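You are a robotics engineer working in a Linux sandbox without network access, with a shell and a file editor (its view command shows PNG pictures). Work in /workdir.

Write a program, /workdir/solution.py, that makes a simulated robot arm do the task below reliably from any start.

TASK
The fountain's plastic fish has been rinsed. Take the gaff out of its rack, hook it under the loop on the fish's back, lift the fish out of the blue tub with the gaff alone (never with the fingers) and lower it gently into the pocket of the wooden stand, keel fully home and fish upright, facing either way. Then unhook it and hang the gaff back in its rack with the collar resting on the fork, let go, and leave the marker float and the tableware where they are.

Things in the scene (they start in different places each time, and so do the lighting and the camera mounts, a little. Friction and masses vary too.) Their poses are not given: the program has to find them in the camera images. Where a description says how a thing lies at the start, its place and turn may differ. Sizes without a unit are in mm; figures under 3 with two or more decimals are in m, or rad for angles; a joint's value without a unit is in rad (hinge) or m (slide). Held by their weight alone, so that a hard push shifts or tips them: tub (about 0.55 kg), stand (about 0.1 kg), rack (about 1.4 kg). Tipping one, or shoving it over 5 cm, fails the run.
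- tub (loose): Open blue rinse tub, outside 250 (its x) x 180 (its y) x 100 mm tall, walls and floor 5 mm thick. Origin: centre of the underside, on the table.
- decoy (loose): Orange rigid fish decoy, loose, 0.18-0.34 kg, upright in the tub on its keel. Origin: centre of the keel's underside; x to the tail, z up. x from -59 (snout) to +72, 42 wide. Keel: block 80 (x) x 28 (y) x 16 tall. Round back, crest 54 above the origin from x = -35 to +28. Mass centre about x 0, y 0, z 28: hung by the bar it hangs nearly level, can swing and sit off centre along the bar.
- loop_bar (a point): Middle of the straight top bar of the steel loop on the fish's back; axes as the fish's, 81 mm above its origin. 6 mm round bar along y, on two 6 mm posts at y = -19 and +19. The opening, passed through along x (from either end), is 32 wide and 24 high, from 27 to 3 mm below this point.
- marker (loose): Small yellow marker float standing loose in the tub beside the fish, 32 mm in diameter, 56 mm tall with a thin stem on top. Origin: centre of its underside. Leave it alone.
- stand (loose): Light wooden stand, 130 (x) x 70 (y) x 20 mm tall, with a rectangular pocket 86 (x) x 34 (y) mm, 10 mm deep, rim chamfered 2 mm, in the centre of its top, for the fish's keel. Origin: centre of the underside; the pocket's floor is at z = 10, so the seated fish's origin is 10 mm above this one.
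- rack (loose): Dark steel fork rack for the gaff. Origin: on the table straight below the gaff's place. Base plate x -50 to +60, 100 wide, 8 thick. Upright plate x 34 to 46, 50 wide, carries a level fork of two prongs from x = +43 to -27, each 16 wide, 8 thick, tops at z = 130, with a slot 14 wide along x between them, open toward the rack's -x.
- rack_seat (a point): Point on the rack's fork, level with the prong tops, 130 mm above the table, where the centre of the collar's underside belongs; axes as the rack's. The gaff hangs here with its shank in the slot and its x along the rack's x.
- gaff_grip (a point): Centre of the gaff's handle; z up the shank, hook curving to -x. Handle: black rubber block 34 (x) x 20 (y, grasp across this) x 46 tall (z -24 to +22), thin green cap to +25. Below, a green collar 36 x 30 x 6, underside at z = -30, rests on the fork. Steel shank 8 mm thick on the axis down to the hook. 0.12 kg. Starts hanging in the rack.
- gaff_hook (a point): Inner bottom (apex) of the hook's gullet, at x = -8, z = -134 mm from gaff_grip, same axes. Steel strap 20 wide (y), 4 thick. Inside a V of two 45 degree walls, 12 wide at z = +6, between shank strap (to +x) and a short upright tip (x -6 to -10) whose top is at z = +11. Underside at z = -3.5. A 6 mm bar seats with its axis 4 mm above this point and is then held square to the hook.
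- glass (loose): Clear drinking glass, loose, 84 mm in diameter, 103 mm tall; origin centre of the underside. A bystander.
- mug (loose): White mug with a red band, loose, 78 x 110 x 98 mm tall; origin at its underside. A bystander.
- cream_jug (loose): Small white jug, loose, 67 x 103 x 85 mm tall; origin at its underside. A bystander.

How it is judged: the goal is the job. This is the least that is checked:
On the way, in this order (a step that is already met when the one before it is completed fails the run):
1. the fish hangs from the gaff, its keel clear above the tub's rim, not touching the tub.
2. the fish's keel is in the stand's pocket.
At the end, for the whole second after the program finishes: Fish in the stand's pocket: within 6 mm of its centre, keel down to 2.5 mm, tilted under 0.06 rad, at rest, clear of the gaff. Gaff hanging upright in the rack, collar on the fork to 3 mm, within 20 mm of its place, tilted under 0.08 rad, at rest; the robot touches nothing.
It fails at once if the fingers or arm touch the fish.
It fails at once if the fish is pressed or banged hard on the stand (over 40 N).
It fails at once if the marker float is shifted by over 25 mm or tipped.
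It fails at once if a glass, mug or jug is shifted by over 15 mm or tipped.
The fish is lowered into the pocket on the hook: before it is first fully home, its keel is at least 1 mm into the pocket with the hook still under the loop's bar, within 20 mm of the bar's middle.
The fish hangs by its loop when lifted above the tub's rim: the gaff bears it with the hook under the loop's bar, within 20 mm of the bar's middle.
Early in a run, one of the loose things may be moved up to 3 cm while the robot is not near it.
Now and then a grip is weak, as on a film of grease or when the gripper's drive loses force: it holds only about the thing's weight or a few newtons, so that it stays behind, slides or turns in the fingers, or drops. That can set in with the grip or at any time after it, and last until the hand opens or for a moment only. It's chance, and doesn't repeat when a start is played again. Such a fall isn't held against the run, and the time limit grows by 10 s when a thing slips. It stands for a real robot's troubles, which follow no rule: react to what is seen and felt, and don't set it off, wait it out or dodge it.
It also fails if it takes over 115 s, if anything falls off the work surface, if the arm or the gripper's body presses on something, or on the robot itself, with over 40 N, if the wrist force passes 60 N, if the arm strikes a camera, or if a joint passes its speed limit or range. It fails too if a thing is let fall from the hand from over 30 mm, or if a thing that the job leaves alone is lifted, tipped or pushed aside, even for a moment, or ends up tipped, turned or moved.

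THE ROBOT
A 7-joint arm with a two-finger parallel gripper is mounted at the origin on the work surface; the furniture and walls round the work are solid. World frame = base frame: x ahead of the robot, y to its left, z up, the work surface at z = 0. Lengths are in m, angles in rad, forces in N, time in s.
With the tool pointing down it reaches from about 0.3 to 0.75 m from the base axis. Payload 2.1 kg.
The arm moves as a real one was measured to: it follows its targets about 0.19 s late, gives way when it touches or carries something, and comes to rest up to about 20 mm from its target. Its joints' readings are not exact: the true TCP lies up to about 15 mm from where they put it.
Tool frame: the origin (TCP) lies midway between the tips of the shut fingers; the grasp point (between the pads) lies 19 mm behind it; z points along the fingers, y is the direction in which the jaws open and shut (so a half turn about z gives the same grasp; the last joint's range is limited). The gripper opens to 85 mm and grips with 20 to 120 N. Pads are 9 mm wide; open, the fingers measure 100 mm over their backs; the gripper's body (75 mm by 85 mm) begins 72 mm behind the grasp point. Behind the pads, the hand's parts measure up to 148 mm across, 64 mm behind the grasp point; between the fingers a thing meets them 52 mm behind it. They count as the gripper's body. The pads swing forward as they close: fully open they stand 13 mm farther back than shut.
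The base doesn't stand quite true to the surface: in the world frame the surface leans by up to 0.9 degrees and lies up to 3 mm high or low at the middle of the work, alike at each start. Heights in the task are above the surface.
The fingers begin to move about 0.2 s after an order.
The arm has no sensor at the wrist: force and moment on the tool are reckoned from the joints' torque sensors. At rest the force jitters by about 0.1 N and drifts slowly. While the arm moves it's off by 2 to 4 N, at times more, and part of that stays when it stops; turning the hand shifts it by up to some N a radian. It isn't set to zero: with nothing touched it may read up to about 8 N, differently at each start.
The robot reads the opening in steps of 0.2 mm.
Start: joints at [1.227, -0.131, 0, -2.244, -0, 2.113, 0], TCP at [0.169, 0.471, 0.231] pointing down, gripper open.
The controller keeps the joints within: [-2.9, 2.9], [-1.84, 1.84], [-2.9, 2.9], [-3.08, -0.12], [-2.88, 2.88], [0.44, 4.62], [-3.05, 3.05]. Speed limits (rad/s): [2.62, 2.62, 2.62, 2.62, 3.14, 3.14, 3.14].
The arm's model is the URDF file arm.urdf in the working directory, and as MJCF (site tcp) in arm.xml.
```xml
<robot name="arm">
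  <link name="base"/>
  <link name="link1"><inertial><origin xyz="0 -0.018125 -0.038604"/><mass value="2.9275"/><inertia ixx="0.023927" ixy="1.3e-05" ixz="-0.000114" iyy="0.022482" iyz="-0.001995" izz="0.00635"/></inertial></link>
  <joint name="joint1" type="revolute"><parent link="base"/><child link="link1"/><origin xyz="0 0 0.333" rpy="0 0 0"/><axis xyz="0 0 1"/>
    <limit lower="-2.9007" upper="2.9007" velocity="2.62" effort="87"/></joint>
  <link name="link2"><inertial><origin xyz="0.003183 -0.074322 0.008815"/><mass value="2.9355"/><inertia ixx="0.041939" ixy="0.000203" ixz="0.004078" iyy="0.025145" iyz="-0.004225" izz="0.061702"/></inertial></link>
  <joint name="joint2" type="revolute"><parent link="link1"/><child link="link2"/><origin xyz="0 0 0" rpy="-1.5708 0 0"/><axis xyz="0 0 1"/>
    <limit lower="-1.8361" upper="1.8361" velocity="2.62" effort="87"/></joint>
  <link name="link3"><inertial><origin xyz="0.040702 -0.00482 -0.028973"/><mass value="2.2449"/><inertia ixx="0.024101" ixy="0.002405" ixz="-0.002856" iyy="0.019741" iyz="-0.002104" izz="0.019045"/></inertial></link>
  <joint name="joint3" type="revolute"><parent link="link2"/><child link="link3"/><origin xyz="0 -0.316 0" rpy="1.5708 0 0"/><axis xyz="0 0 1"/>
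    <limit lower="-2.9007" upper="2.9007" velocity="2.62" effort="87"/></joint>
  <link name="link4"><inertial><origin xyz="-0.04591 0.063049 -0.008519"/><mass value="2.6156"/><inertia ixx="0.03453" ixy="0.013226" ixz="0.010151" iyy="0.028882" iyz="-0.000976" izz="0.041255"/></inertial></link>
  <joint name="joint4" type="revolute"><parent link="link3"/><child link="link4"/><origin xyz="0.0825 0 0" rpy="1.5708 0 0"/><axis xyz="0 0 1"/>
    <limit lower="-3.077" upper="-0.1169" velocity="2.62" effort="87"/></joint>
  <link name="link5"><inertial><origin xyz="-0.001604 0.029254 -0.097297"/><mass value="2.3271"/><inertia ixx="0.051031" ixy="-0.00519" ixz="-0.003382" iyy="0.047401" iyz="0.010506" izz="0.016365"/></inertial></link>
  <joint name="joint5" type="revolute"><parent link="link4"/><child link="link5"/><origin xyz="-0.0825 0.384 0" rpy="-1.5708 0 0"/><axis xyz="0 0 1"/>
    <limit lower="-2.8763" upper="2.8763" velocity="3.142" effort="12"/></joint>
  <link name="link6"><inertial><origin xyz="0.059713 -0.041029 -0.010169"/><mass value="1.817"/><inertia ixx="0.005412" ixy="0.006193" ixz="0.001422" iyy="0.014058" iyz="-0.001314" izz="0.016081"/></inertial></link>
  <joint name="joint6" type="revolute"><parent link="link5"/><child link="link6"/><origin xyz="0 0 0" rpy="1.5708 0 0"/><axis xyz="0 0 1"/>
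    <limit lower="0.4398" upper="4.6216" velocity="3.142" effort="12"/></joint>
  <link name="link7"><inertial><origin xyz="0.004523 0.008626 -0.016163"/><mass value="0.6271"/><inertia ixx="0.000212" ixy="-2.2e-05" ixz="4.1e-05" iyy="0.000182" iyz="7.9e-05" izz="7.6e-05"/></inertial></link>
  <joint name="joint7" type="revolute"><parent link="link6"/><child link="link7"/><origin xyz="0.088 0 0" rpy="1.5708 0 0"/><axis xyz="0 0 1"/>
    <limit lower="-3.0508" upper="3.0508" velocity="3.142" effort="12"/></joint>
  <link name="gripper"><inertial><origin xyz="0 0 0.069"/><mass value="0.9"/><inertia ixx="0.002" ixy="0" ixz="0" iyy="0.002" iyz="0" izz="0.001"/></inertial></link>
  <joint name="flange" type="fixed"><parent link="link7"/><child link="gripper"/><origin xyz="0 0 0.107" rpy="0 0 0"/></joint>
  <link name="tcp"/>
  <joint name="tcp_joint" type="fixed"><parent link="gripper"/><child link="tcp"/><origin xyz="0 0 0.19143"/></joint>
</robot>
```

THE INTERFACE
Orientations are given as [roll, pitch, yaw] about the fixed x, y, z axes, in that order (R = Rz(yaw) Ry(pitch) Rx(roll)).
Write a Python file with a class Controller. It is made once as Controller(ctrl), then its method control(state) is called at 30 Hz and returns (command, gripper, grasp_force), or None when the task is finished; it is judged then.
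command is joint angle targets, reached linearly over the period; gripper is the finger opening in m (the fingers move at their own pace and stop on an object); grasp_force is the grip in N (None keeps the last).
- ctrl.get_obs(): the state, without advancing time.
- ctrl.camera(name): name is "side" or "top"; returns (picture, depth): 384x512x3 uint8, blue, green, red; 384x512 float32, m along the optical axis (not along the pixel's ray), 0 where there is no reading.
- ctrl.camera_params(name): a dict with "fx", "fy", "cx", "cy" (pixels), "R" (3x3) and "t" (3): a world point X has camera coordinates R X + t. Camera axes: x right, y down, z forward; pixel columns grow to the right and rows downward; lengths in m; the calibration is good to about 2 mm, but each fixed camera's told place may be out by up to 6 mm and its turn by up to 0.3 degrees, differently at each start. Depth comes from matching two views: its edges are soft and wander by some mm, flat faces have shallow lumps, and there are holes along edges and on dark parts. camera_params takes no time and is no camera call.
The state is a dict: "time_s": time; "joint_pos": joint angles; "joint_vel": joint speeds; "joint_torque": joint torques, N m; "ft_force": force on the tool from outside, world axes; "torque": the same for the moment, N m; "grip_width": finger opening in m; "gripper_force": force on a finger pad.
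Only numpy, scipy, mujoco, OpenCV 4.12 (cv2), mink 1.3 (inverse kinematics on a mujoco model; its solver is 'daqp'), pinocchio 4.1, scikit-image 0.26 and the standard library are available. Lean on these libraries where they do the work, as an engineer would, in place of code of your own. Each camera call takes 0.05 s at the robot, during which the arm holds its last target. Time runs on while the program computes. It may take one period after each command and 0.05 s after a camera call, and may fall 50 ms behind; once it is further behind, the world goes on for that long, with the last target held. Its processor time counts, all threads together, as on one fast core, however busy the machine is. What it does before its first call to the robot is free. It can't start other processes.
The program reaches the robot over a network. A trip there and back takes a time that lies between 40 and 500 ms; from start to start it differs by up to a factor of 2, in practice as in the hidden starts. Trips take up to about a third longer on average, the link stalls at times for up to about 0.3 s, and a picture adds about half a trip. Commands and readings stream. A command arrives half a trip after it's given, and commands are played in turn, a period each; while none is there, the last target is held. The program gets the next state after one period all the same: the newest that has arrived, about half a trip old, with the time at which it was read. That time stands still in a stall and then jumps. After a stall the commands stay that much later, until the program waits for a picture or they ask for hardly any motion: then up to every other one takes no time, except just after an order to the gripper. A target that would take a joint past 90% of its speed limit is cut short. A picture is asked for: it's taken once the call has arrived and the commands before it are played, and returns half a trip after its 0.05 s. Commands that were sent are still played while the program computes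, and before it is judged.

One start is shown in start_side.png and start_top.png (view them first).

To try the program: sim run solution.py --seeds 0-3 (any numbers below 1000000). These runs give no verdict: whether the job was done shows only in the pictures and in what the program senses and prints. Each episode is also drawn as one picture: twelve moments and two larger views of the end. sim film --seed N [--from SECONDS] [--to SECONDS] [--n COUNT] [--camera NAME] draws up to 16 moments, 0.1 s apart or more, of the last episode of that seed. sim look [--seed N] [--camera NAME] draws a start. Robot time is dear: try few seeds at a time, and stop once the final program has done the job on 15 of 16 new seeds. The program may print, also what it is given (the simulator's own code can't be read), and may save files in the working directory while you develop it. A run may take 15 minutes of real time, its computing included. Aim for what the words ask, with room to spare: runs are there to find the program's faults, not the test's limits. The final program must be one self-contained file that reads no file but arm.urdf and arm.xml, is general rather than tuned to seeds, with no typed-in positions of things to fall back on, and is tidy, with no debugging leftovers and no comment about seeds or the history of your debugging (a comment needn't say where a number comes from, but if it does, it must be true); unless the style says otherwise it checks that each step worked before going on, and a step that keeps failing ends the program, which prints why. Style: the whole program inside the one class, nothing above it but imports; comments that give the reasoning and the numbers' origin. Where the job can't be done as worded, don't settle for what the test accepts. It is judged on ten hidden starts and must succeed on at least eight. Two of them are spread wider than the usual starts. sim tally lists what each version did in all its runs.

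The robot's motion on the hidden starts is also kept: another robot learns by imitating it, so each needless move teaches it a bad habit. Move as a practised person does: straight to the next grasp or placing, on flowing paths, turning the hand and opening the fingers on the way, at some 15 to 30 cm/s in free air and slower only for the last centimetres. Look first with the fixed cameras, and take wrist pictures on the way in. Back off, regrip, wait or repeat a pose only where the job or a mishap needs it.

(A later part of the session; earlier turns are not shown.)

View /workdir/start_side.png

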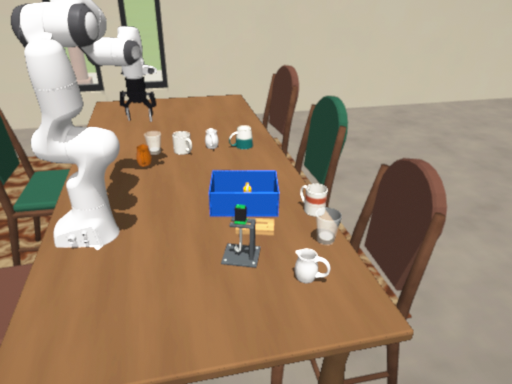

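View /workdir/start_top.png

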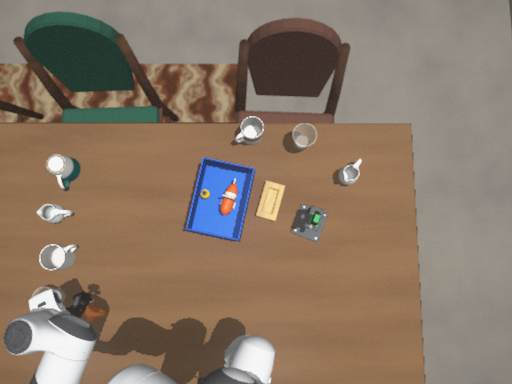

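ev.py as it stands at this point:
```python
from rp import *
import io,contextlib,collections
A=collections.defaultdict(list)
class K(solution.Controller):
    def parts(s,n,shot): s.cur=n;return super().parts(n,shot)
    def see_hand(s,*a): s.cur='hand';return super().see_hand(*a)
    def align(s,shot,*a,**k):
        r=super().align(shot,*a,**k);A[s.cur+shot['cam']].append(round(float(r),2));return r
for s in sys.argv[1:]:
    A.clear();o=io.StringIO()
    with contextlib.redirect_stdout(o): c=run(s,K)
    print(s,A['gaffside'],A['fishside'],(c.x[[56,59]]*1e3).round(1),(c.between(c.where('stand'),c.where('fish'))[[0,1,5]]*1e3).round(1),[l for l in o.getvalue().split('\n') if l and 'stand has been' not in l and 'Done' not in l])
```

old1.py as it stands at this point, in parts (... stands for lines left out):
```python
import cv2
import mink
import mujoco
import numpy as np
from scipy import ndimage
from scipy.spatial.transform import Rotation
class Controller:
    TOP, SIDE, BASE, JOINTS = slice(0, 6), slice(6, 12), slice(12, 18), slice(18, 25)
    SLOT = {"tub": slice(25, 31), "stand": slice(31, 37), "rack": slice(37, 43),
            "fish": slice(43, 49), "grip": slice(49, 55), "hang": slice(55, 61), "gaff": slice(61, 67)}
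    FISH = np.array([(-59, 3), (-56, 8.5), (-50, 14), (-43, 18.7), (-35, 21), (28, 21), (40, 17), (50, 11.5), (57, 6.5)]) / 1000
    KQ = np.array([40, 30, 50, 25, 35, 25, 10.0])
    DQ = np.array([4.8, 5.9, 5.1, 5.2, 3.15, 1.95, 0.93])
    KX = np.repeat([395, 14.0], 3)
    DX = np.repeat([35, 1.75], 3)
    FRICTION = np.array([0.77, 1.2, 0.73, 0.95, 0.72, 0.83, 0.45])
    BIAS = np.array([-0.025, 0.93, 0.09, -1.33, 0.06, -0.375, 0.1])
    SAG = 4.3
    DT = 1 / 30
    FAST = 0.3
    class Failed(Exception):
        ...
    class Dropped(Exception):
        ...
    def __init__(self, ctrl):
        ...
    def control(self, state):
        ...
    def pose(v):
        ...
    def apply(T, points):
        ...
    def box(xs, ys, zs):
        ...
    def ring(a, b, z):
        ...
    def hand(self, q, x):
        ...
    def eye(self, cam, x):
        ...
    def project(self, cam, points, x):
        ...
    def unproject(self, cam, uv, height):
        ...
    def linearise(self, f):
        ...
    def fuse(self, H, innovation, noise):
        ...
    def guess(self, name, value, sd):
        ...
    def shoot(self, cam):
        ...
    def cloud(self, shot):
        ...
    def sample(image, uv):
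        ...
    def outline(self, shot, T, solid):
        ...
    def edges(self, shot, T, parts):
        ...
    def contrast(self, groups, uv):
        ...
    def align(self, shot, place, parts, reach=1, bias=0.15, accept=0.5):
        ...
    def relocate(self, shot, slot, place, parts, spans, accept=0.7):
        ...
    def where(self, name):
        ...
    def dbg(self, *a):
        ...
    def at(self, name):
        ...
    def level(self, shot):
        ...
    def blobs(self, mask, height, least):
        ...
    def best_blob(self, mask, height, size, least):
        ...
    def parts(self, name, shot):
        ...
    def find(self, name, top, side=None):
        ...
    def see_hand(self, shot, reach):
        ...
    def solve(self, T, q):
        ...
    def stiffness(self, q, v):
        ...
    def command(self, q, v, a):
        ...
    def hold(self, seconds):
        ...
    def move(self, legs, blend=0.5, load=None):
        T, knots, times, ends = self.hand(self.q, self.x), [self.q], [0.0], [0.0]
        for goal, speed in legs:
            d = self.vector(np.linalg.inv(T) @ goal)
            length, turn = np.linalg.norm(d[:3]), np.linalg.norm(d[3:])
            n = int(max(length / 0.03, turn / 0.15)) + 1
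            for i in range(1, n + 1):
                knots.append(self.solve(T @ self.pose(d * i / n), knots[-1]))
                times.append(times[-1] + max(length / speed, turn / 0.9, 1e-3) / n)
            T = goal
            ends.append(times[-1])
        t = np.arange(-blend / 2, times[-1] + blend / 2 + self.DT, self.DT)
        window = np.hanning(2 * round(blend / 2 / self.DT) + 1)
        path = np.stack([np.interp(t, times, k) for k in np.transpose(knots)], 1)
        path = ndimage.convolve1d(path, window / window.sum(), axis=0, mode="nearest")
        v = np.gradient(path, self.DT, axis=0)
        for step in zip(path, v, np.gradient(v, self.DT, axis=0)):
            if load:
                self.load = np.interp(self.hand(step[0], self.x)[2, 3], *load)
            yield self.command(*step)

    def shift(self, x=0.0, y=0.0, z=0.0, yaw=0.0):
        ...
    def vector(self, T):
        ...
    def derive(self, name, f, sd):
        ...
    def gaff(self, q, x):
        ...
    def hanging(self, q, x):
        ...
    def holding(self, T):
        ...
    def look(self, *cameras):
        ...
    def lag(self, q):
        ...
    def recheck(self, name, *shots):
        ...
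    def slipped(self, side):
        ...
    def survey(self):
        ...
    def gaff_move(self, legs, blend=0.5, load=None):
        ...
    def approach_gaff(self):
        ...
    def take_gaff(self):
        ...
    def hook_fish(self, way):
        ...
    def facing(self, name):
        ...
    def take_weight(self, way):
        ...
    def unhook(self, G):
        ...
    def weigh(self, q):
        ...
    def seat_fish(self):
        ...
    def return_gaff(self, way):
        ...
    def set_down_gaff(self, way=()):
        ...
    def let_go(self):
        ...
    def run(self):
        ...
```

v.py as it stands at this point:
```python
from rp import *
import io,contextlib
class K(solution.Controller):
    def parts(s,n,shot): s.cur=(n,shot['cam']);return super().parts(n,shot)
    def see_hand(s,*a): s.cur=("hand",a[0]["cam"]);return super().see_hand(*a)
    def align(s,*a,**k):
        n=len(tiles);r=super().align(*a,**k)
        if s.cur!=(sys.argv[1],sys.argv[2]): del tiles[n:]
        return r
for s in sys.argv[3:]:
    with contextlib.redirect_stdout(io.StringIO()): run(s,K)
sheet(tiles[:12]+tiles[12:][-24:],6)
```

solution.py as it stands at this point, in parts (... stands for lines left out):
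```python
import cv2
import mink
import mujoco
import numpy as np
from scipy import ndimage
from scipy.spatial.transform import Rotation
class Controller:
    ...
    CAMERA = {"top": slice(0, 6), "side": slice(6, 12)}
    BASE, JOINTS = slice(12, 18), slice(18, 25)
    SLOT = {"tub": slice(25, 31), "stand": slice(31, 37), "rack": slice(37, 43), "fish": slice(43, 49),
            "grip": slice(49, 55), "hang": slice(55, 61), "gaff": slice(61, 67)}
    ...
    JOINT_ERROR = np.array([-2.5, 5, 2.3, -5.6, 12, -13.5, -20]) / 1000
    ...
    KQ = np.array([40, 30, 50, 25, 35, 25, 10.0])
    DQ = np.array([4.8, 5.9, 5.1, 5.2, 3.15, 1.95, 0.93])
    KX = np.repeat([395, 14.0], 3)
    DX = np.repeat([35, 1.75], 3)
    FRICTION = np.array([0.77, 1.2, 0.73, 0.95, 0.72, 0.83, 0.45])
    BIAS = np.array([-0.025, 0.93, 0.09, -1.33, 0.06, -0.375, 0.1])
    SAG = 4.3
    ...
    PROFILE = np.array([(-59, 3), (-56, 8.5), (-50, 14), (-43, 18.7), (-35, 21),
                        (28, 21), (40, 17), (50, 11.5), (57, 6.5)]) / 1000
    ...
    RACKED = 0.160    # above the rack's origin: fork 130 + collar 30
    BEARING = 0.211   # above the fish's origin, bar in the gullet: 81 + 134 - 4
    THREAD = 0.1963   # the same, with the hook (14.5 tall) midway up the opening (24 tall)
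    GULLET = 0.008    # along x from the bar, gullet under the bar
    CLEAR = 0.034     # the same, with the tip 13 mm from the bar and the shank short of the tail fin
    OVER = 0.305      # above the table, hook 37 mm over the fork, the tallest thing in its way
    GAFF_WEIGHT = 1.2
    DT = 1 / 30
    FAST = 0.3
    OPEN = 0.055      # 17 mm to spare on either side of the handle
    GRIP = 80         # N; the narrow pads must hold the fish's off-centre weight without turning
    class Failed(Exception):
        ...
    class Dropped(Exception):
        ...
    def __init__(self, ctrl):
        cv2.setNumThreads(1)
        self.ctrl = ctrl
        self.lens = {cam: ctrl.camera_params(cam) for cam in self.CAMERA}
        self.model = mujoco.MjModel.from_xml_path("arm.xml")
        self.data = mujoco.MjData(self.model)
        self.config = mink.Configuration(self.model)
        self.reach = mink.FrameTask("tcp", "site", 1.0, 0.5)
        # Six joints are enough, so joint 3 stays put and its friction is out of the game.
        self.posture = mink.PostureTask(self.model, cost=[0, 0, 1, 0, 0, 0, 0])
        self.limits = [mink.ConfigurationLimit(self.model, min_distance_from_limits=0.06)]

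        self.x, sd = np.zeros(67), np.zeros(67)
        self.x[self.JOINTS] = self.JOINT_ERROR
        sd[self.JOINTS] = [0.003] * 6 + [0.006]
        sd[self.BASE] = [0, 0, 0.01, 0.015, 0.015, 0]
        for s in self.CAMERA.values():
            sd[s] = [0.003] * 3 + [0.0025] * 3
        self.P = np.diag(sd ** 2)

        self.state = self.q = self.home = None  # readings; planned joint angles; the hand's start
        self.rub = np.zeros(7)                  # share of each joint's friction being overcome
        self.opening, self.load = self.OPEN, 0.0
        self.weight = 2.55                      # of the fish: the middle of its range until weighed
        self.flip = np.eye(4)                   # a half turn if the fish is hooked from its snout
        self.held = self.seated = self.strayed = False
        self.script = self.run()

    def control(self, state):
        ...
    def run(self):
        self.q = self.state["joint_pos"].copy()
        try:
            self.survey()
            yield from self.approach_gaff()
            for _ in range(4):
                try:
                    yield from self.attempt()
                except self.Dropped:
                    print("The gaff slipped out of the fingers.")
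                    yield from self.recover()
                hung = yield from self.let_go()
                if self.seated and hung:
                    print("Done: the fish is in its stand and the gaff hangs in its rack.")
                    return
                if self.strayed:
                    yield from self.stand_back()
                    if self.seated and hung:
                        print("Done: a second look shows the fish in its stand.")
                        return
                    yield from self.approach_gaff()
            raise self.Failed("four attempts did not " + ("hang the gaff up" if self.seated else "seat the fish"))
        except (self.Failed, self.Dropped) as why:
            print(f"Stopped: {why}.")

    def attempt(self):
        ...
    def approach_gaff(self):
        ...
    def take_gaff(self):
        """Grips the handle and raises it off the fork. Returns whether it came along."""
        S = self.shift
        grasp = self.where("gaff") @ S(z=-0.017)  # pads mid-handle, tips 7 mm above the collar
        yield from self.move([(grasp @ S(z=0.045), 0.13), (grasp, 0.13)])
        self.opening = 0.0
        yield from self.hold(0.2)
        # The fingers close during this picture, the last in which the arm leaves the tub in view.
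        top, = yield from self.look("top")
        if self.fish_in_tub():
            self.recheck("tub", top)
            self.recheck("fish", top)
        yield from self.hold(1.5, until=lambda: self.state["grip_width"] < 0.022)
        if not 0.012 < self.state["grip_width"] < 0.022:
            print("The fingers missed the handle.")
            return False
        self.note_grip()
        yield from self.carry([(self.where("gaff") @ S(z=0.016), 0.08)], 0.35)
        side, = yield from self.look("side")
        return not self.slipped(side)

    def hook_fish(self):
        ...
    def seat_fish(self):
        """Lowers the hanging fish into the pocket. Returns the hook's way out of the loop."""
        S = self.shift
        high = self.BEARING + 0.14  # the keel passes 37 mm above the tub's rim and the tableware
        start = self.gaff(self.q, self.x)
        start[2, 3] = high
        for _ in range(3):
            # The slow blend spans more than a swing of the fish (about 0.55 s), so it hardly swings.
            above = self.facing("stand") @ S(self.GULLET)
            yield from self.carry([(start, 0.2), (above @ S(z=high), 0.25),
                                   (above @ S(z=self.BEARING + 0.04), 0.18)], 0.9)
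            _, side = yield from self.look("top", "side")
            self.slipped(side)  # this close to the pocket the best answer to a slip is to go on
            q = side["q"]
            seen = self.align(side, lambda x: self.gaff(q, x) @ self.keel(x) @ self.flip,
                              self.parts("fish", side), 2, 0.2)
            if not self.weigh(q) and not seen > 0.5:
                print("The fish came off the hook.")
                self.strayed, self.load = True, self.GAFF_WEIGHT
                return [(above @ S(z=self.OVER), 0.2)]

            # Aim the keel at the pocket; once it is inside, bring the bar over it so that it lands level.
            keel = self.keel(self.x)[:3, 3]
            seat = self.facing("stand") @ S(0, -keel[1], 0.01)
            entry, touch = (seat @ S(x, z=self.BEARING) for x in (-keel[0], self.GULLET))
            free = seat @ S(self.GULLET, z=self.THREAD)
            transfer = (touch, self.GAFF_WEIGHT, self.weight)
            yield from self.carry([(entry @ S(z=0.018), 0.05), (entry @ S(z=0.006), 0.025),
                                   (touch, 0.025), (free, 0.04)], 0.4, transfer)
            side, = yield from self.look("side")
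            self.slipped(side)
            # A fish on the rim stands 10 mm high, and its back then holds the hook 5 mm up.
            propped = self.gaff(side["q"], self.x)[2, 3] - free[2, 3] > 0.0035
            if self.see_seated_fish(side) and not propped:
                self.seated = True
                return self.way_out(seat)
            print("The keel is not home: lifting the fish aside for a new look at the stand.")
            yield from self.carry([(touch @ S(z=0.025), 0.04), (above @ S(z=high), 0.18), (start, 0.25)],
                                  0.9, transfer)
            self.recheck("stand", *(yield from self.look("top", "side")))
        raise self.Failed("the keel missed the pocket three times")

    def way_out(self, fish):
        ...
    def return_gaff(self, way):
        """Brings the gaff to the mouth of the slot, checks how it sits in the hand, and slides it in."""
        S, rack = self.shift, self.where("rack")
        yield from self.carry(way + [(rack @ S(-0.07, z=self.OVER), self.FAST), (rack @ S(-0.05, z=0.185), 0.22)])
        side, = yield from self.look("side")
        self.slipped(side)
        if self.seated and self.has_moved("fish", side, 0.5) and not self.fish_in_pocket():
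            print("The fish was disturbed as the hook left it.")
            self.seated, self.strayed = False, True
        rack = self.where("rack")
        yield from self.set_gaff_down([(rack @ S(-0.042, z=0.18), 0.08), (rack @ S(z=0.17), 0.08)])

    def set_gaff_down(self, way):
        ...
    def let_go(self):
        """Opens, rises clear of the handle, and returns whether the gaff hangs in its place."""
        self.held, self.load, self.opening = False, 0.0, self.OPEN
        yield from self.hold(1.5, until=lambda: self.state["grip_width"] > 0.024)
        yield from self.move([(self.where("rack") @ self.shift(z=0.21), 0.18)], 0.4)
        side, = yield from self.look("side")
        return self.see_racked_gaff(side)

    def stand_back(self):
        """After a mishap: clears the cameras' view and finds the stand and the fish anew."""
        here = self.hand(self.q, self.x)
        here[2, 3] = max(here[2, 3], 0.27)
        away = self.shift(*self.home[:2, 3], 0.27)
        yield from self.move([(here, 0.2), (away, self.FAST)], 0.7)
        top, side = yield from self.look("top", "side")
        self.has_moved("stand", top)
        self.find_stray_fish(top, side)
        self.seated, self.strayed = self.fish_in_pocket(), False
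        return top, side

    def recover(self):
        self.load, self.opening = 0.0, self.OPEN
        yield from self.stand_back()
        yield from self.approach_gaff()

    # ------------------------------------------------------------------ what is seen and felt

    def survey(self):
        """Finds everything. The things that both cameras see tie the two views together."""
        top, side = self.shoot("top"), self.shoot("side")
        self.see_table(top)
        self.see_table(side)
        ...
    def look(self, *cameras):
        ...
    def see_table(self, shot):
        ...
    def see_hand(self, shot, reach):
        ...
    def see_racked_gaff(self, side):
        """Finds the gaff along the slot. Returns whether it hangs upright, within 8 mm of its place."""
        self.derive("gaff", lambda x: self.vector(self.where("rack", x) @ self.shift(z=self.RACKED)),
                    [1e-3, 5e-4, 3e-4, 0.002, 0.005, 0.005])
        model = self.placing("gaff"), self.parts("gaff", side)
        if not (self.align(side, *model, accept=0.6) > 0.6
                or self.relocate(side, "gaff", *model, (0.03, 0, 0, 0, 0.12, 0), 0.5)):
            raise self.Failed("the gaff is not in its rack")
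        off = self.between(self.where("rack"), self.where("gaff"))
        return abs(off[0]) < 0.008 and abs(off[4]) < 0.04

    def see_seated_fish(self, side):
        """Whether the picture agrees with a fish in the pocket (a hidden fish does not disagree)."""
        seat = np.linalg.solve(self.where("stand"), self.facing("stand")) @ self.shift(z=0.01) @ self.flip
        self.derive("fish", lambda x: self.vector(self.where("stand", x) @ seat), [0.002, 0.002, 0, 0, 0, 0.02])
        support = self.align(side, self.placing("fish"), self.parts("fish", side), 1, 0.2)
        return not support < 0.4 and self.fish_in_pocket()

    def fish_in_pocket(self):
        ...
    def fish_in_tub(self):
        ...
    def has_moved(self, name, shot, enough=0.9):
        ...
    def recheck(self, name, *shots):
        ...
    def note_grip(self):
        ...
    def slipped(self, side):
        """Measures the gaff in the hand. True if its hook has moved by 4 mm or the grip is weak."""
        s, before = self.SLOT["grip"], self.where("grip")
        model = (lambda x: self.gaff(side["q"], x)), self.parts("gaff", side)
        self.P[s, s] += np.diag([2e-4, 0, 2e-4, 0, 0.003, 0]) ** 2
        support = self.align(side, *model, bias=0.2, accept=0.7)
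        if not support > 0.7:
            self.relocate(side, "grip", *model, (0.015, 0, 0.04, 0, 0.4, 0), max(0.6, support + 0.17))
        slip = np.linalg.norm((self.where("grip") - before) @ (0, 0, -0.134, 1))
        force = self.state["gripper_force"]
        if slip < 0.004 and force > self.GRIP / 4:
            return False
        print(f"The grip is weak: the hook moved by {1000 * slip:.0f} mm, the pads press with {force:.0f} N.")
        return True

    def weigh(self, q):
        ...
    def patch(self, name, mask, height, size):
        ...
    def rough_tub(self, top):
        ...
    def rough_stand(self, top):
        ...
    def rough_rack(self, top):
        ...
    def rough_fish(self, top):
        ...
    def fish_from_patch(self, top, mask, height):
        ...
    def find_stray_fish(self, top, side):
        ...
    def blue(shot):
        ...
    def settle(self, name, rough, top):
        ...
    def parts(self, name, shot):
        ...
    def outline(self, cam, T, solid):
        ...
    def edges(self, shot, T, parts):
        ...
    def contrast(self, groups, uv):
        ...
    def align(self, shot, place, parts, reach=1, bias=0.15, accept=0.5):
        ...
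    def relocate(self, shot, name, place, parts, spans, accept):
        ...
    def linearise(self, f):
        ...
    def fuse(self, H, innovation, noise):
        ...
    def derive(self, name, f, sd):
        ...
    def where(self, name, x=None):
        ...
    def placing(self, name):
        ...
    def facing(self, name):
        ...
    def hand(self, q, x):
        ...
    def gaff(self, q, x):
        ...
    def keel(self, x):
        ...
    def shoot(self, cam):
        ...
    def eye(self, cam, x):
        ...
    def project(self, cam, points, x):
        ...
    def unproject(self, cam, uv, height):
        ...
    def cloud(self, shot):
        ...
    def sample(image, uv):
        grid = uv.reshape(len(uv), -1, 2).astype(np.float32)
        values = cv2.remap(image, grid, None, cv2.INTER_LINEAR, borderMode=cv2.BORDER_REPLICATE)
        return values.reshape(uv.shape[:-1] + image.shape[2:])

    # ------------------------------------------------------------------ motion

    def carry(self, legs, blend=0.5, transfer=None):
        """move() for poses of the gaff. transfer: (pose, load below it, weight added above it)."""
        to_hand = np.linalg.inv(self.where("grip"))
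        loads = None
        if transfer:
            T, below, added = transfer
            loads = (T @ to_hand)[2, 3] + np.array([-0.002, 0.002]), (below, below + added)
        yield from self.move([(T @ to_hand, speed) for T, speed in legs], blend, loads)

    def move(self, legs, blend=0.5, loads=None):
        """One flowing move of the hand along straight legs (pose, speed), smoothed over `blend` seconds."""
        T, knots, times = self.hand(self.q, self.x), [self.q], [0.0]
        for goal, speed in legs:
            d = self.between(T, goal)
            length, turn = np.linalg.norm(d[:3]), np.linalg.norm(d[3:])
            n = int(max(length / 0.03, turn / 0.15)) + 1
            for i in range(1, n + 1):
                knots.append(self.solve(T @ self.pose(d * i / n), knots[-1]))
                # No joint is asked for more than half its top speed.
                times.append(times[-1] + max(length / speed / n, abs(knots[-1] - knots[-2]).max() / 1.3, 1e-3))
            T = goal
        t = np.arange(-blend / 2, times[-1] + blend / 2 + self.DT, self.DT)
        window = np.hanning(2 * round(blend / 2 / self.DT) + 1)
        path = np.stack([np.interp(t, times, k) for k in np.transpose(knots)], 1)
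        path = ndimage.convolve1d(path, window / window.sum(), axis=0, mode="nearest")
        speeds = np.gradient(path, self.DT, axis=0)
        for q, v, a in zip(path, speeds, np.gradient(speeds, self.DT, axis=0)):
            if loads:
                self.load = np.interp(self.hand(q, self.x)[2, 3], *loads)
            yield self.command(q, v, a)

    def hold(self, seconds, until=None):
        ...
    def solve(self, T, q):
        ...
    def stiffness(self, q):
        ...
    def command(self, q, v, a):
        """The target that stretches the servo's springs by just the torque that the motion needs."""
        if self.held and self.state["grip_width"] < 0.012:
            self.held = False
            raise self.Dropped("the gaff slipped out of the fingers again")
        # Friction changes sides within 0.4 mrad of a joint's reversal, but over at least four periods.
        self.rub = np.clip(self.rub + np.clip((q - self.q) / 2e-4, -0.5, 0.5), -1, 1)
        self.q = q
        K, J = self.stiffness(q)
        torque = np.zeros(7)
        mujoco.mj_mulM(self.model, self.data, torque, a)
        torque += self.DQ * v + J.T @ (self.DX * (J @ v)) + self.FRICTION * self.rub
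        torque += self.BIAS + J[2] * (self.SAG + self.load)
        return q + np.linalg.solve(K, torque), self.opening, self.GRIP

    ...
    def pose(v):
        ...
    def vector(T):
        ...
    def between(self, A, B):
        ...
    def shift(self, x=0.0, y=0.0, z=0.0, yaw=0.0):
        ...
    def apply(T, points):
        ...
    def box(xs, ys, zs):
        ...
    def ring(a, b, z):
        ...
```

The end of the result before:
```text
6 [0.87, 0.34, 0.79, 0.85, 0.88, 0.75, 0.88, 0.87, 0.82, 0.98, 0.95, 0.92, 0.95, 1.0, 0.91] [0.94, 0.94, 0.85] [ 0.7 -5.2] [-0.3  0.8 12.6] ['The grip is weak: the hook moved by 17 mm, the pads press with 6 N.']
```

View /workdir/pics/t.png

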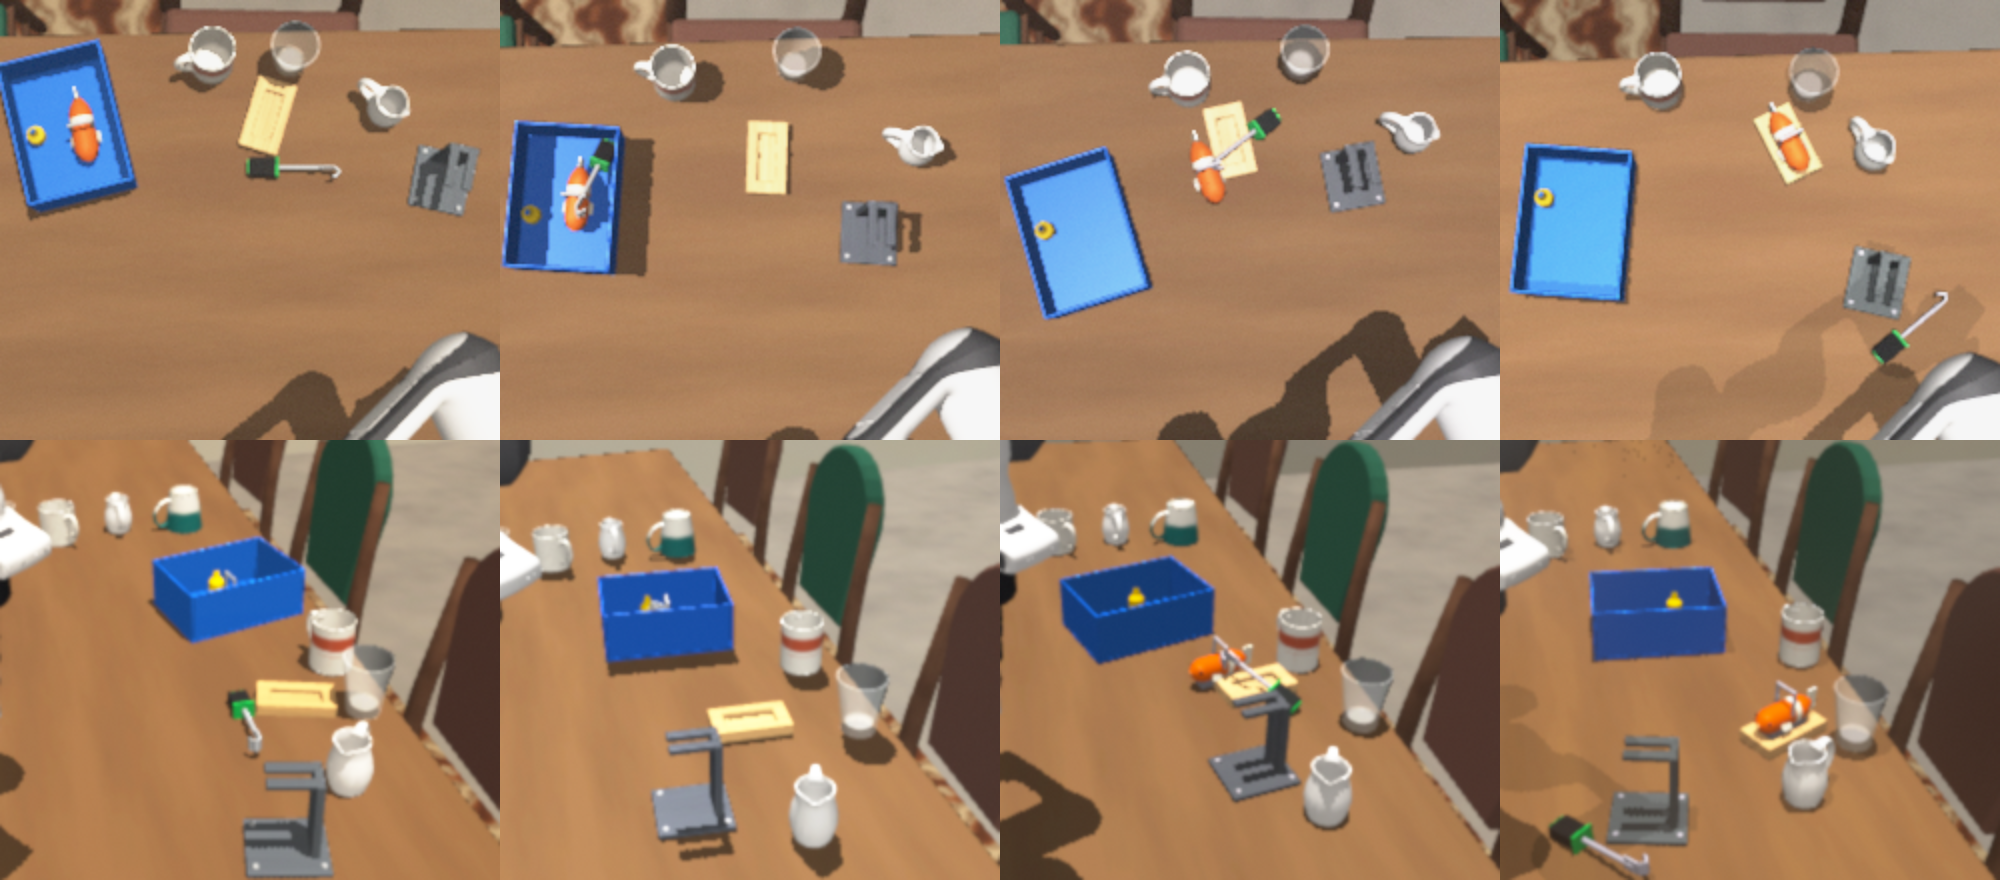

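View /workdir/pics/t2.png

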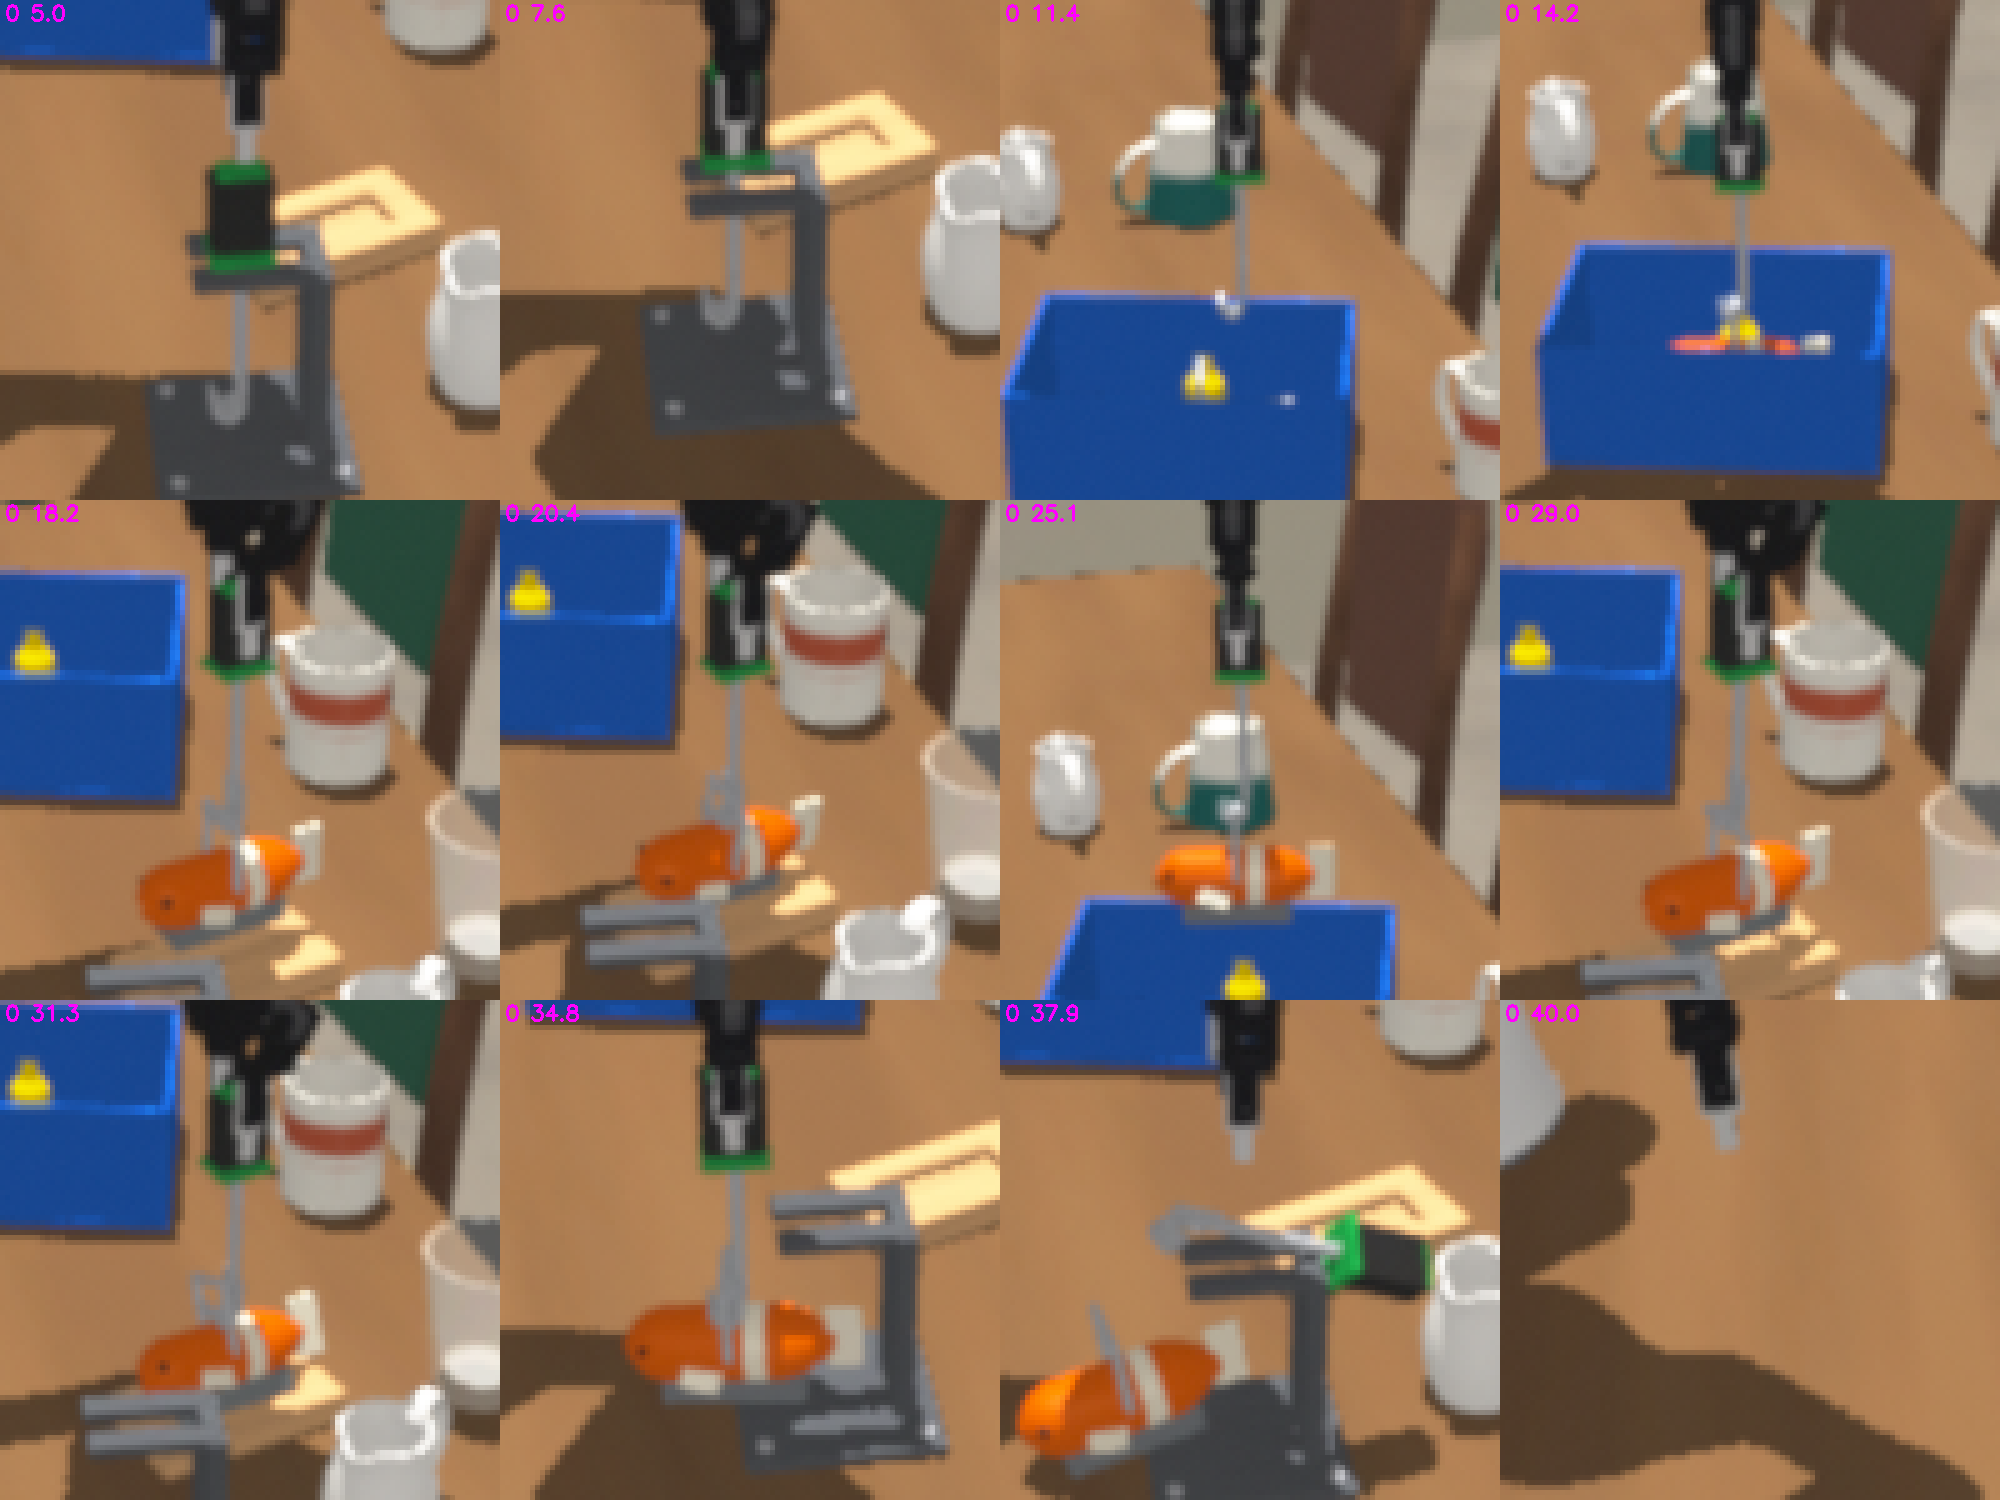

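```bash
cd /workdir; python - <<'E'
s=open('solution.py').read()
def R(o,n):
    global s
    assert o in s,o; s=s.replace(o,n)
def cut(a,b,n):
    global s
    i=s.index(a);j=s.index(b,i);s=s[:i]+n+s[j:]
R('''                    yield from self.recover()
''','''                    self.see_racked_gaff(*(yield from self.look("side")))
''')
cut("    def recover","    # ------------------------------------------------------------------ what is seen","")
R("        return top, side\n","")
R("except (self.Failed, self.Dropped) as why","except self.Failed as why")
R('''            self.held = False
            raise self.Dropped("the gaff slipped out of the fingers again")
''','''            self.held, self.load = False, 0.0
            raise self.Dropped
''')
R('"the gaff is not in its rack"','"the gaff is not hanging in its rack, the only place from which this program can take it"')
R("self.held = self.seated = self.strayed = False","self.held = self.weak = False           # the gaff is gripped; that grip has given way\n        self.seated = self.strayed = False      # the fish is in the pocket; its place is unknown")
R("self.held, self.load, self.opening = False, 0.0, self.OPEN","self.held, self.weak, self.load, self.opening = False, False, 0.0, self.OPEN")
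R('''until=lambda: self.state["grip_width"] < 0.022)''','''until=lambda: self.state["grip_width"] < 0.012 or not self.feels_weak())''')
cut('        force = self.state["gripper_force"]','    def weigh','''        if slip > 0.004 or self.feels_weak():
            print(f"Weak grip: the hook moved by {1000 * slip:.0f} mm, the pads press with {self.state['gripper_force']:.0f} N.")
            self.weak = True
        return self.weak

    def feels_weak(self):
        return self.state["gripper_force"] < self.GRIP / 3

''')
R("True if its hook has moved by 4 mm or the grip is weak.","True if this grip has given way, now or earlier.")
cut("    def carry(","        T, knots, times",'''    def carry(self, legs, blend=0.5, transfer=None):
        """move() for poses of the gaff. transfer: (pose, load below it, weight added above it).

        If the grip is felt to give way, the gaff is measured anew before the rest of the path.
        """
        while legs:
            to_hand, loads = np.linalg.inv(self.where("grip")), None
            if transfer:
                T, below, added = transfer
                loads = (T @ to_hand)[2, 3] + np.array([-0.002, 0.002]), (below, below + added)
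            done = yield from self.move([(T @ to_hand, speed) for T, speed in legs], blend, loads)
            legs = legs[done:]
            if legs:
                yield from self.hold(0.3)
                self.slipped(*(yield from self.look("side")))

    def move(self, legs, blend=0.5, loads=None):
        """One flowing move of the hand along straight legs (pose, speed), smoothed over `blend` seconds.

        Returns the number of legs done: it breaks off when the grip gives way, unless nearly there.
        """
''')
R("T, knots, times = self.hand(self.q, self.x), [self.q], [0.0]","T, knots, times, ends = self.hand(self.q, self.x), [self.q], [0.0], []")
R("            T = goal\n","            T = goal\n            ends.append(times[-1])\n")
R('''        for q, v, a in zip(path, speeds, np.gradient(speeds, self.DT, axis=0)):
''','''        for now, q, v, a in zip(t, path, speeds, np.gradient(speeds, self.DT, axis=0)):
            if self.held and not self.weak and self.feels_weak():
                self.weak = True
                if now < ends[-1] - 0.4:
                    return np.searchsorted(ends, now)
''')
R('''            yield self.command(q, v, a)
''','''            yield self.command(q, v, a)
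        return len(legs)
''')
R("self.opening, self.GRIP\n","self.opening, 120 if self.weak else self.GRIP\n")
R('''            self.recheck("stand", *(yield from self.look("top", "side")))
''','''            self.recheck("stand", *(yield from self.look("top", "side")))
            self.derive("hang", lambda x: np.zeros(6), [3e-4, 0.006, 3e-4, 0.003, 0.04, 0.005])  # it may have slid
''')
R('''            free = seat @ S(self.GULLET, z=self.THREAD)
''','''            seat = seat @ S(y=keel[1])  # once the bar is free the hook goes to the middle of the loop
            free = seat @ S(self.GULLET, z=self.THREAD)
''')
R("@ seat), [0.002, 0.002, 0, 0, 0, 0.02])","@ seat), [0.003, 0.003, 0, 0, 0.04, 0.01])")
R('''        return not support < 0.4 and self.fish_in_pocket()
''','''        # With one end on the rim the fish would be pitched by 0.125 rad.
        pitch = self.between(self.where("stand"), self.where("fish"))[4]
        return not support < 0.4 and abs(self.where("fish")[2, 0]) < 0.06 and self.fish_in_pocket()
'''.replace('''        pitch = self.between(self.where("stand"), self.where("fish"))[4]\n''',''))
R('''        if self.seated and self.has_moved("fish", side, 0.5) and not self.fish_in_pocket():
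''','''        if self.align(side, lambda x: self.gaff(side["q"], x) @ self.keel(x) @ self.flip,
                      self.parts("fish", side), 4, 3.0, accept=1) > 0.75:
            raise self.Failed("the hook did not come free of the fish")
        if self.seated and self.has_moved("fish", side, 0.5) and not self.fish_in_pocket():
''')
open('solution.py','w').write(s)
E
sed -i 's/^class K(solution.Controller):/&\n    def see_seated_fish(s,side):\n        r=super().see_seated_fish(side);print(bool(r),(s.between(s.where("stand"),s.where("fish"))[[0,1,4]]*1e3).round(1));return r/' ev.py; python ev.py 0 $(seq 5 10) $(seq 12 19) | sed 's/\[[^]]*\]//'
```

```text
0  [0.88, 0.75, 0.93, 0.91, 0.0, 0.0, 0.83, 0.81, 0.73, 0.2, 0.63] [ -4.6 -23.8] [ -7.8 -43.7  68.7] ['False [ 3.7 10.5 -4.7]', 'The keel is not home: lifting the fish aside for a new look at the stand.', 'True [  1.3   1.7 -26.1]', 'The fish was disturbed as the hook left it.', 'Stopped: the gaff is not hanging in its rack, the only place from which this program can take it.']
5  [0.95, 0.88, 0.07, 0.89] [ 2.2 33.2] [-0.2  2.   2.2] ['True [-0.1  2.  11. ]']
6  [0.94, 0.89, 0.11, 0.92] [ 0.7 -5.1] [0.3 1.  1.7] ['Weak grip: the hook moved by 17 mm, the pads press with 6 N.', 'True [  0.3   1.  -15.4]']
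7  [1.0, 0.95, 0.0, 0.89] [ 0.6 -9.7] [ 1.5 -0.8  0.9] ['True [ 1.5 -0.8 -7.1]']
8  [0.95, 0.97, 0.0, 0.96] [  0.9 -20.9] [-0.1  0.7  2.2] ['True [ -0.1   0.7 -33.9]']
9  [0.93, 0.9, 0.0, 0.86] [  0.2 -19.5] [0.6 0.7 1.7] ['True [  0.6   0.7 -18.8]']
10  [1.0, 0.98, 0.0, 0.98] [ 0.1 14.2] [0.5 1.1 2. ] ['True [ 0.5  1.1 12.5]']
12  [0.9, 1.0, 0.0, 0.95] [ 0.9 -2.3] [0.8 0.2 0.1] ['True [0.8 0.3 3.2]']
13  [0.93, 1.0, 0.0, 1.0] [ 2.4 23.9] [-1.6  1.9 -0.6] ['True [-1.6  2.  21.4]']
14  [1.0, 1.0, 0.05, 0.82] [ 1.2 -5.5] [-0.3  0.4 -0.5] ['True [-0.3  0.4  7.1]']
15  [0.98, 0.95, 0.0, 0.97] [  0.3 -12.2] [-0.3  0.6 -1.4] ['True [-0.3  0.7 14.1]']
16  [0.95, 0.8, 0.02, 0.9] [1.7 7.6] [0.1 1.4 0.1] ['True [ 0.   1.4 -1.6]']
17  [0.9, 0.9, 0.02, 0.9] [  0.7 -26.3] [1.  0.7 2.6] ['True [  1.1   0.7 -37.2]']
18  [0.89, 0.89, 0.0, 0.85] [0.3 7.2] [-0.6  1.4 -1.3] ['True [-0.6  1.4 11.6]']
19  [1.0, 0.98, 0.0, 0.5, 0.96] [ 1.2 28.2] [ -0.7  -4.6 -82. ] ['True [-1.3  0.9 26.4]']
numpy/_core/fromnumeric.py:3860: RuntimeWarning: Mean of empty slice.
  return _methods._mean(a, axis=axis, dtype=dtype,
numpy/_core/_methods.py:144: RuntimeWarning: invalid value encountered in scalar divide
  ret = ret.dtype.type(ret / rcount)
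```

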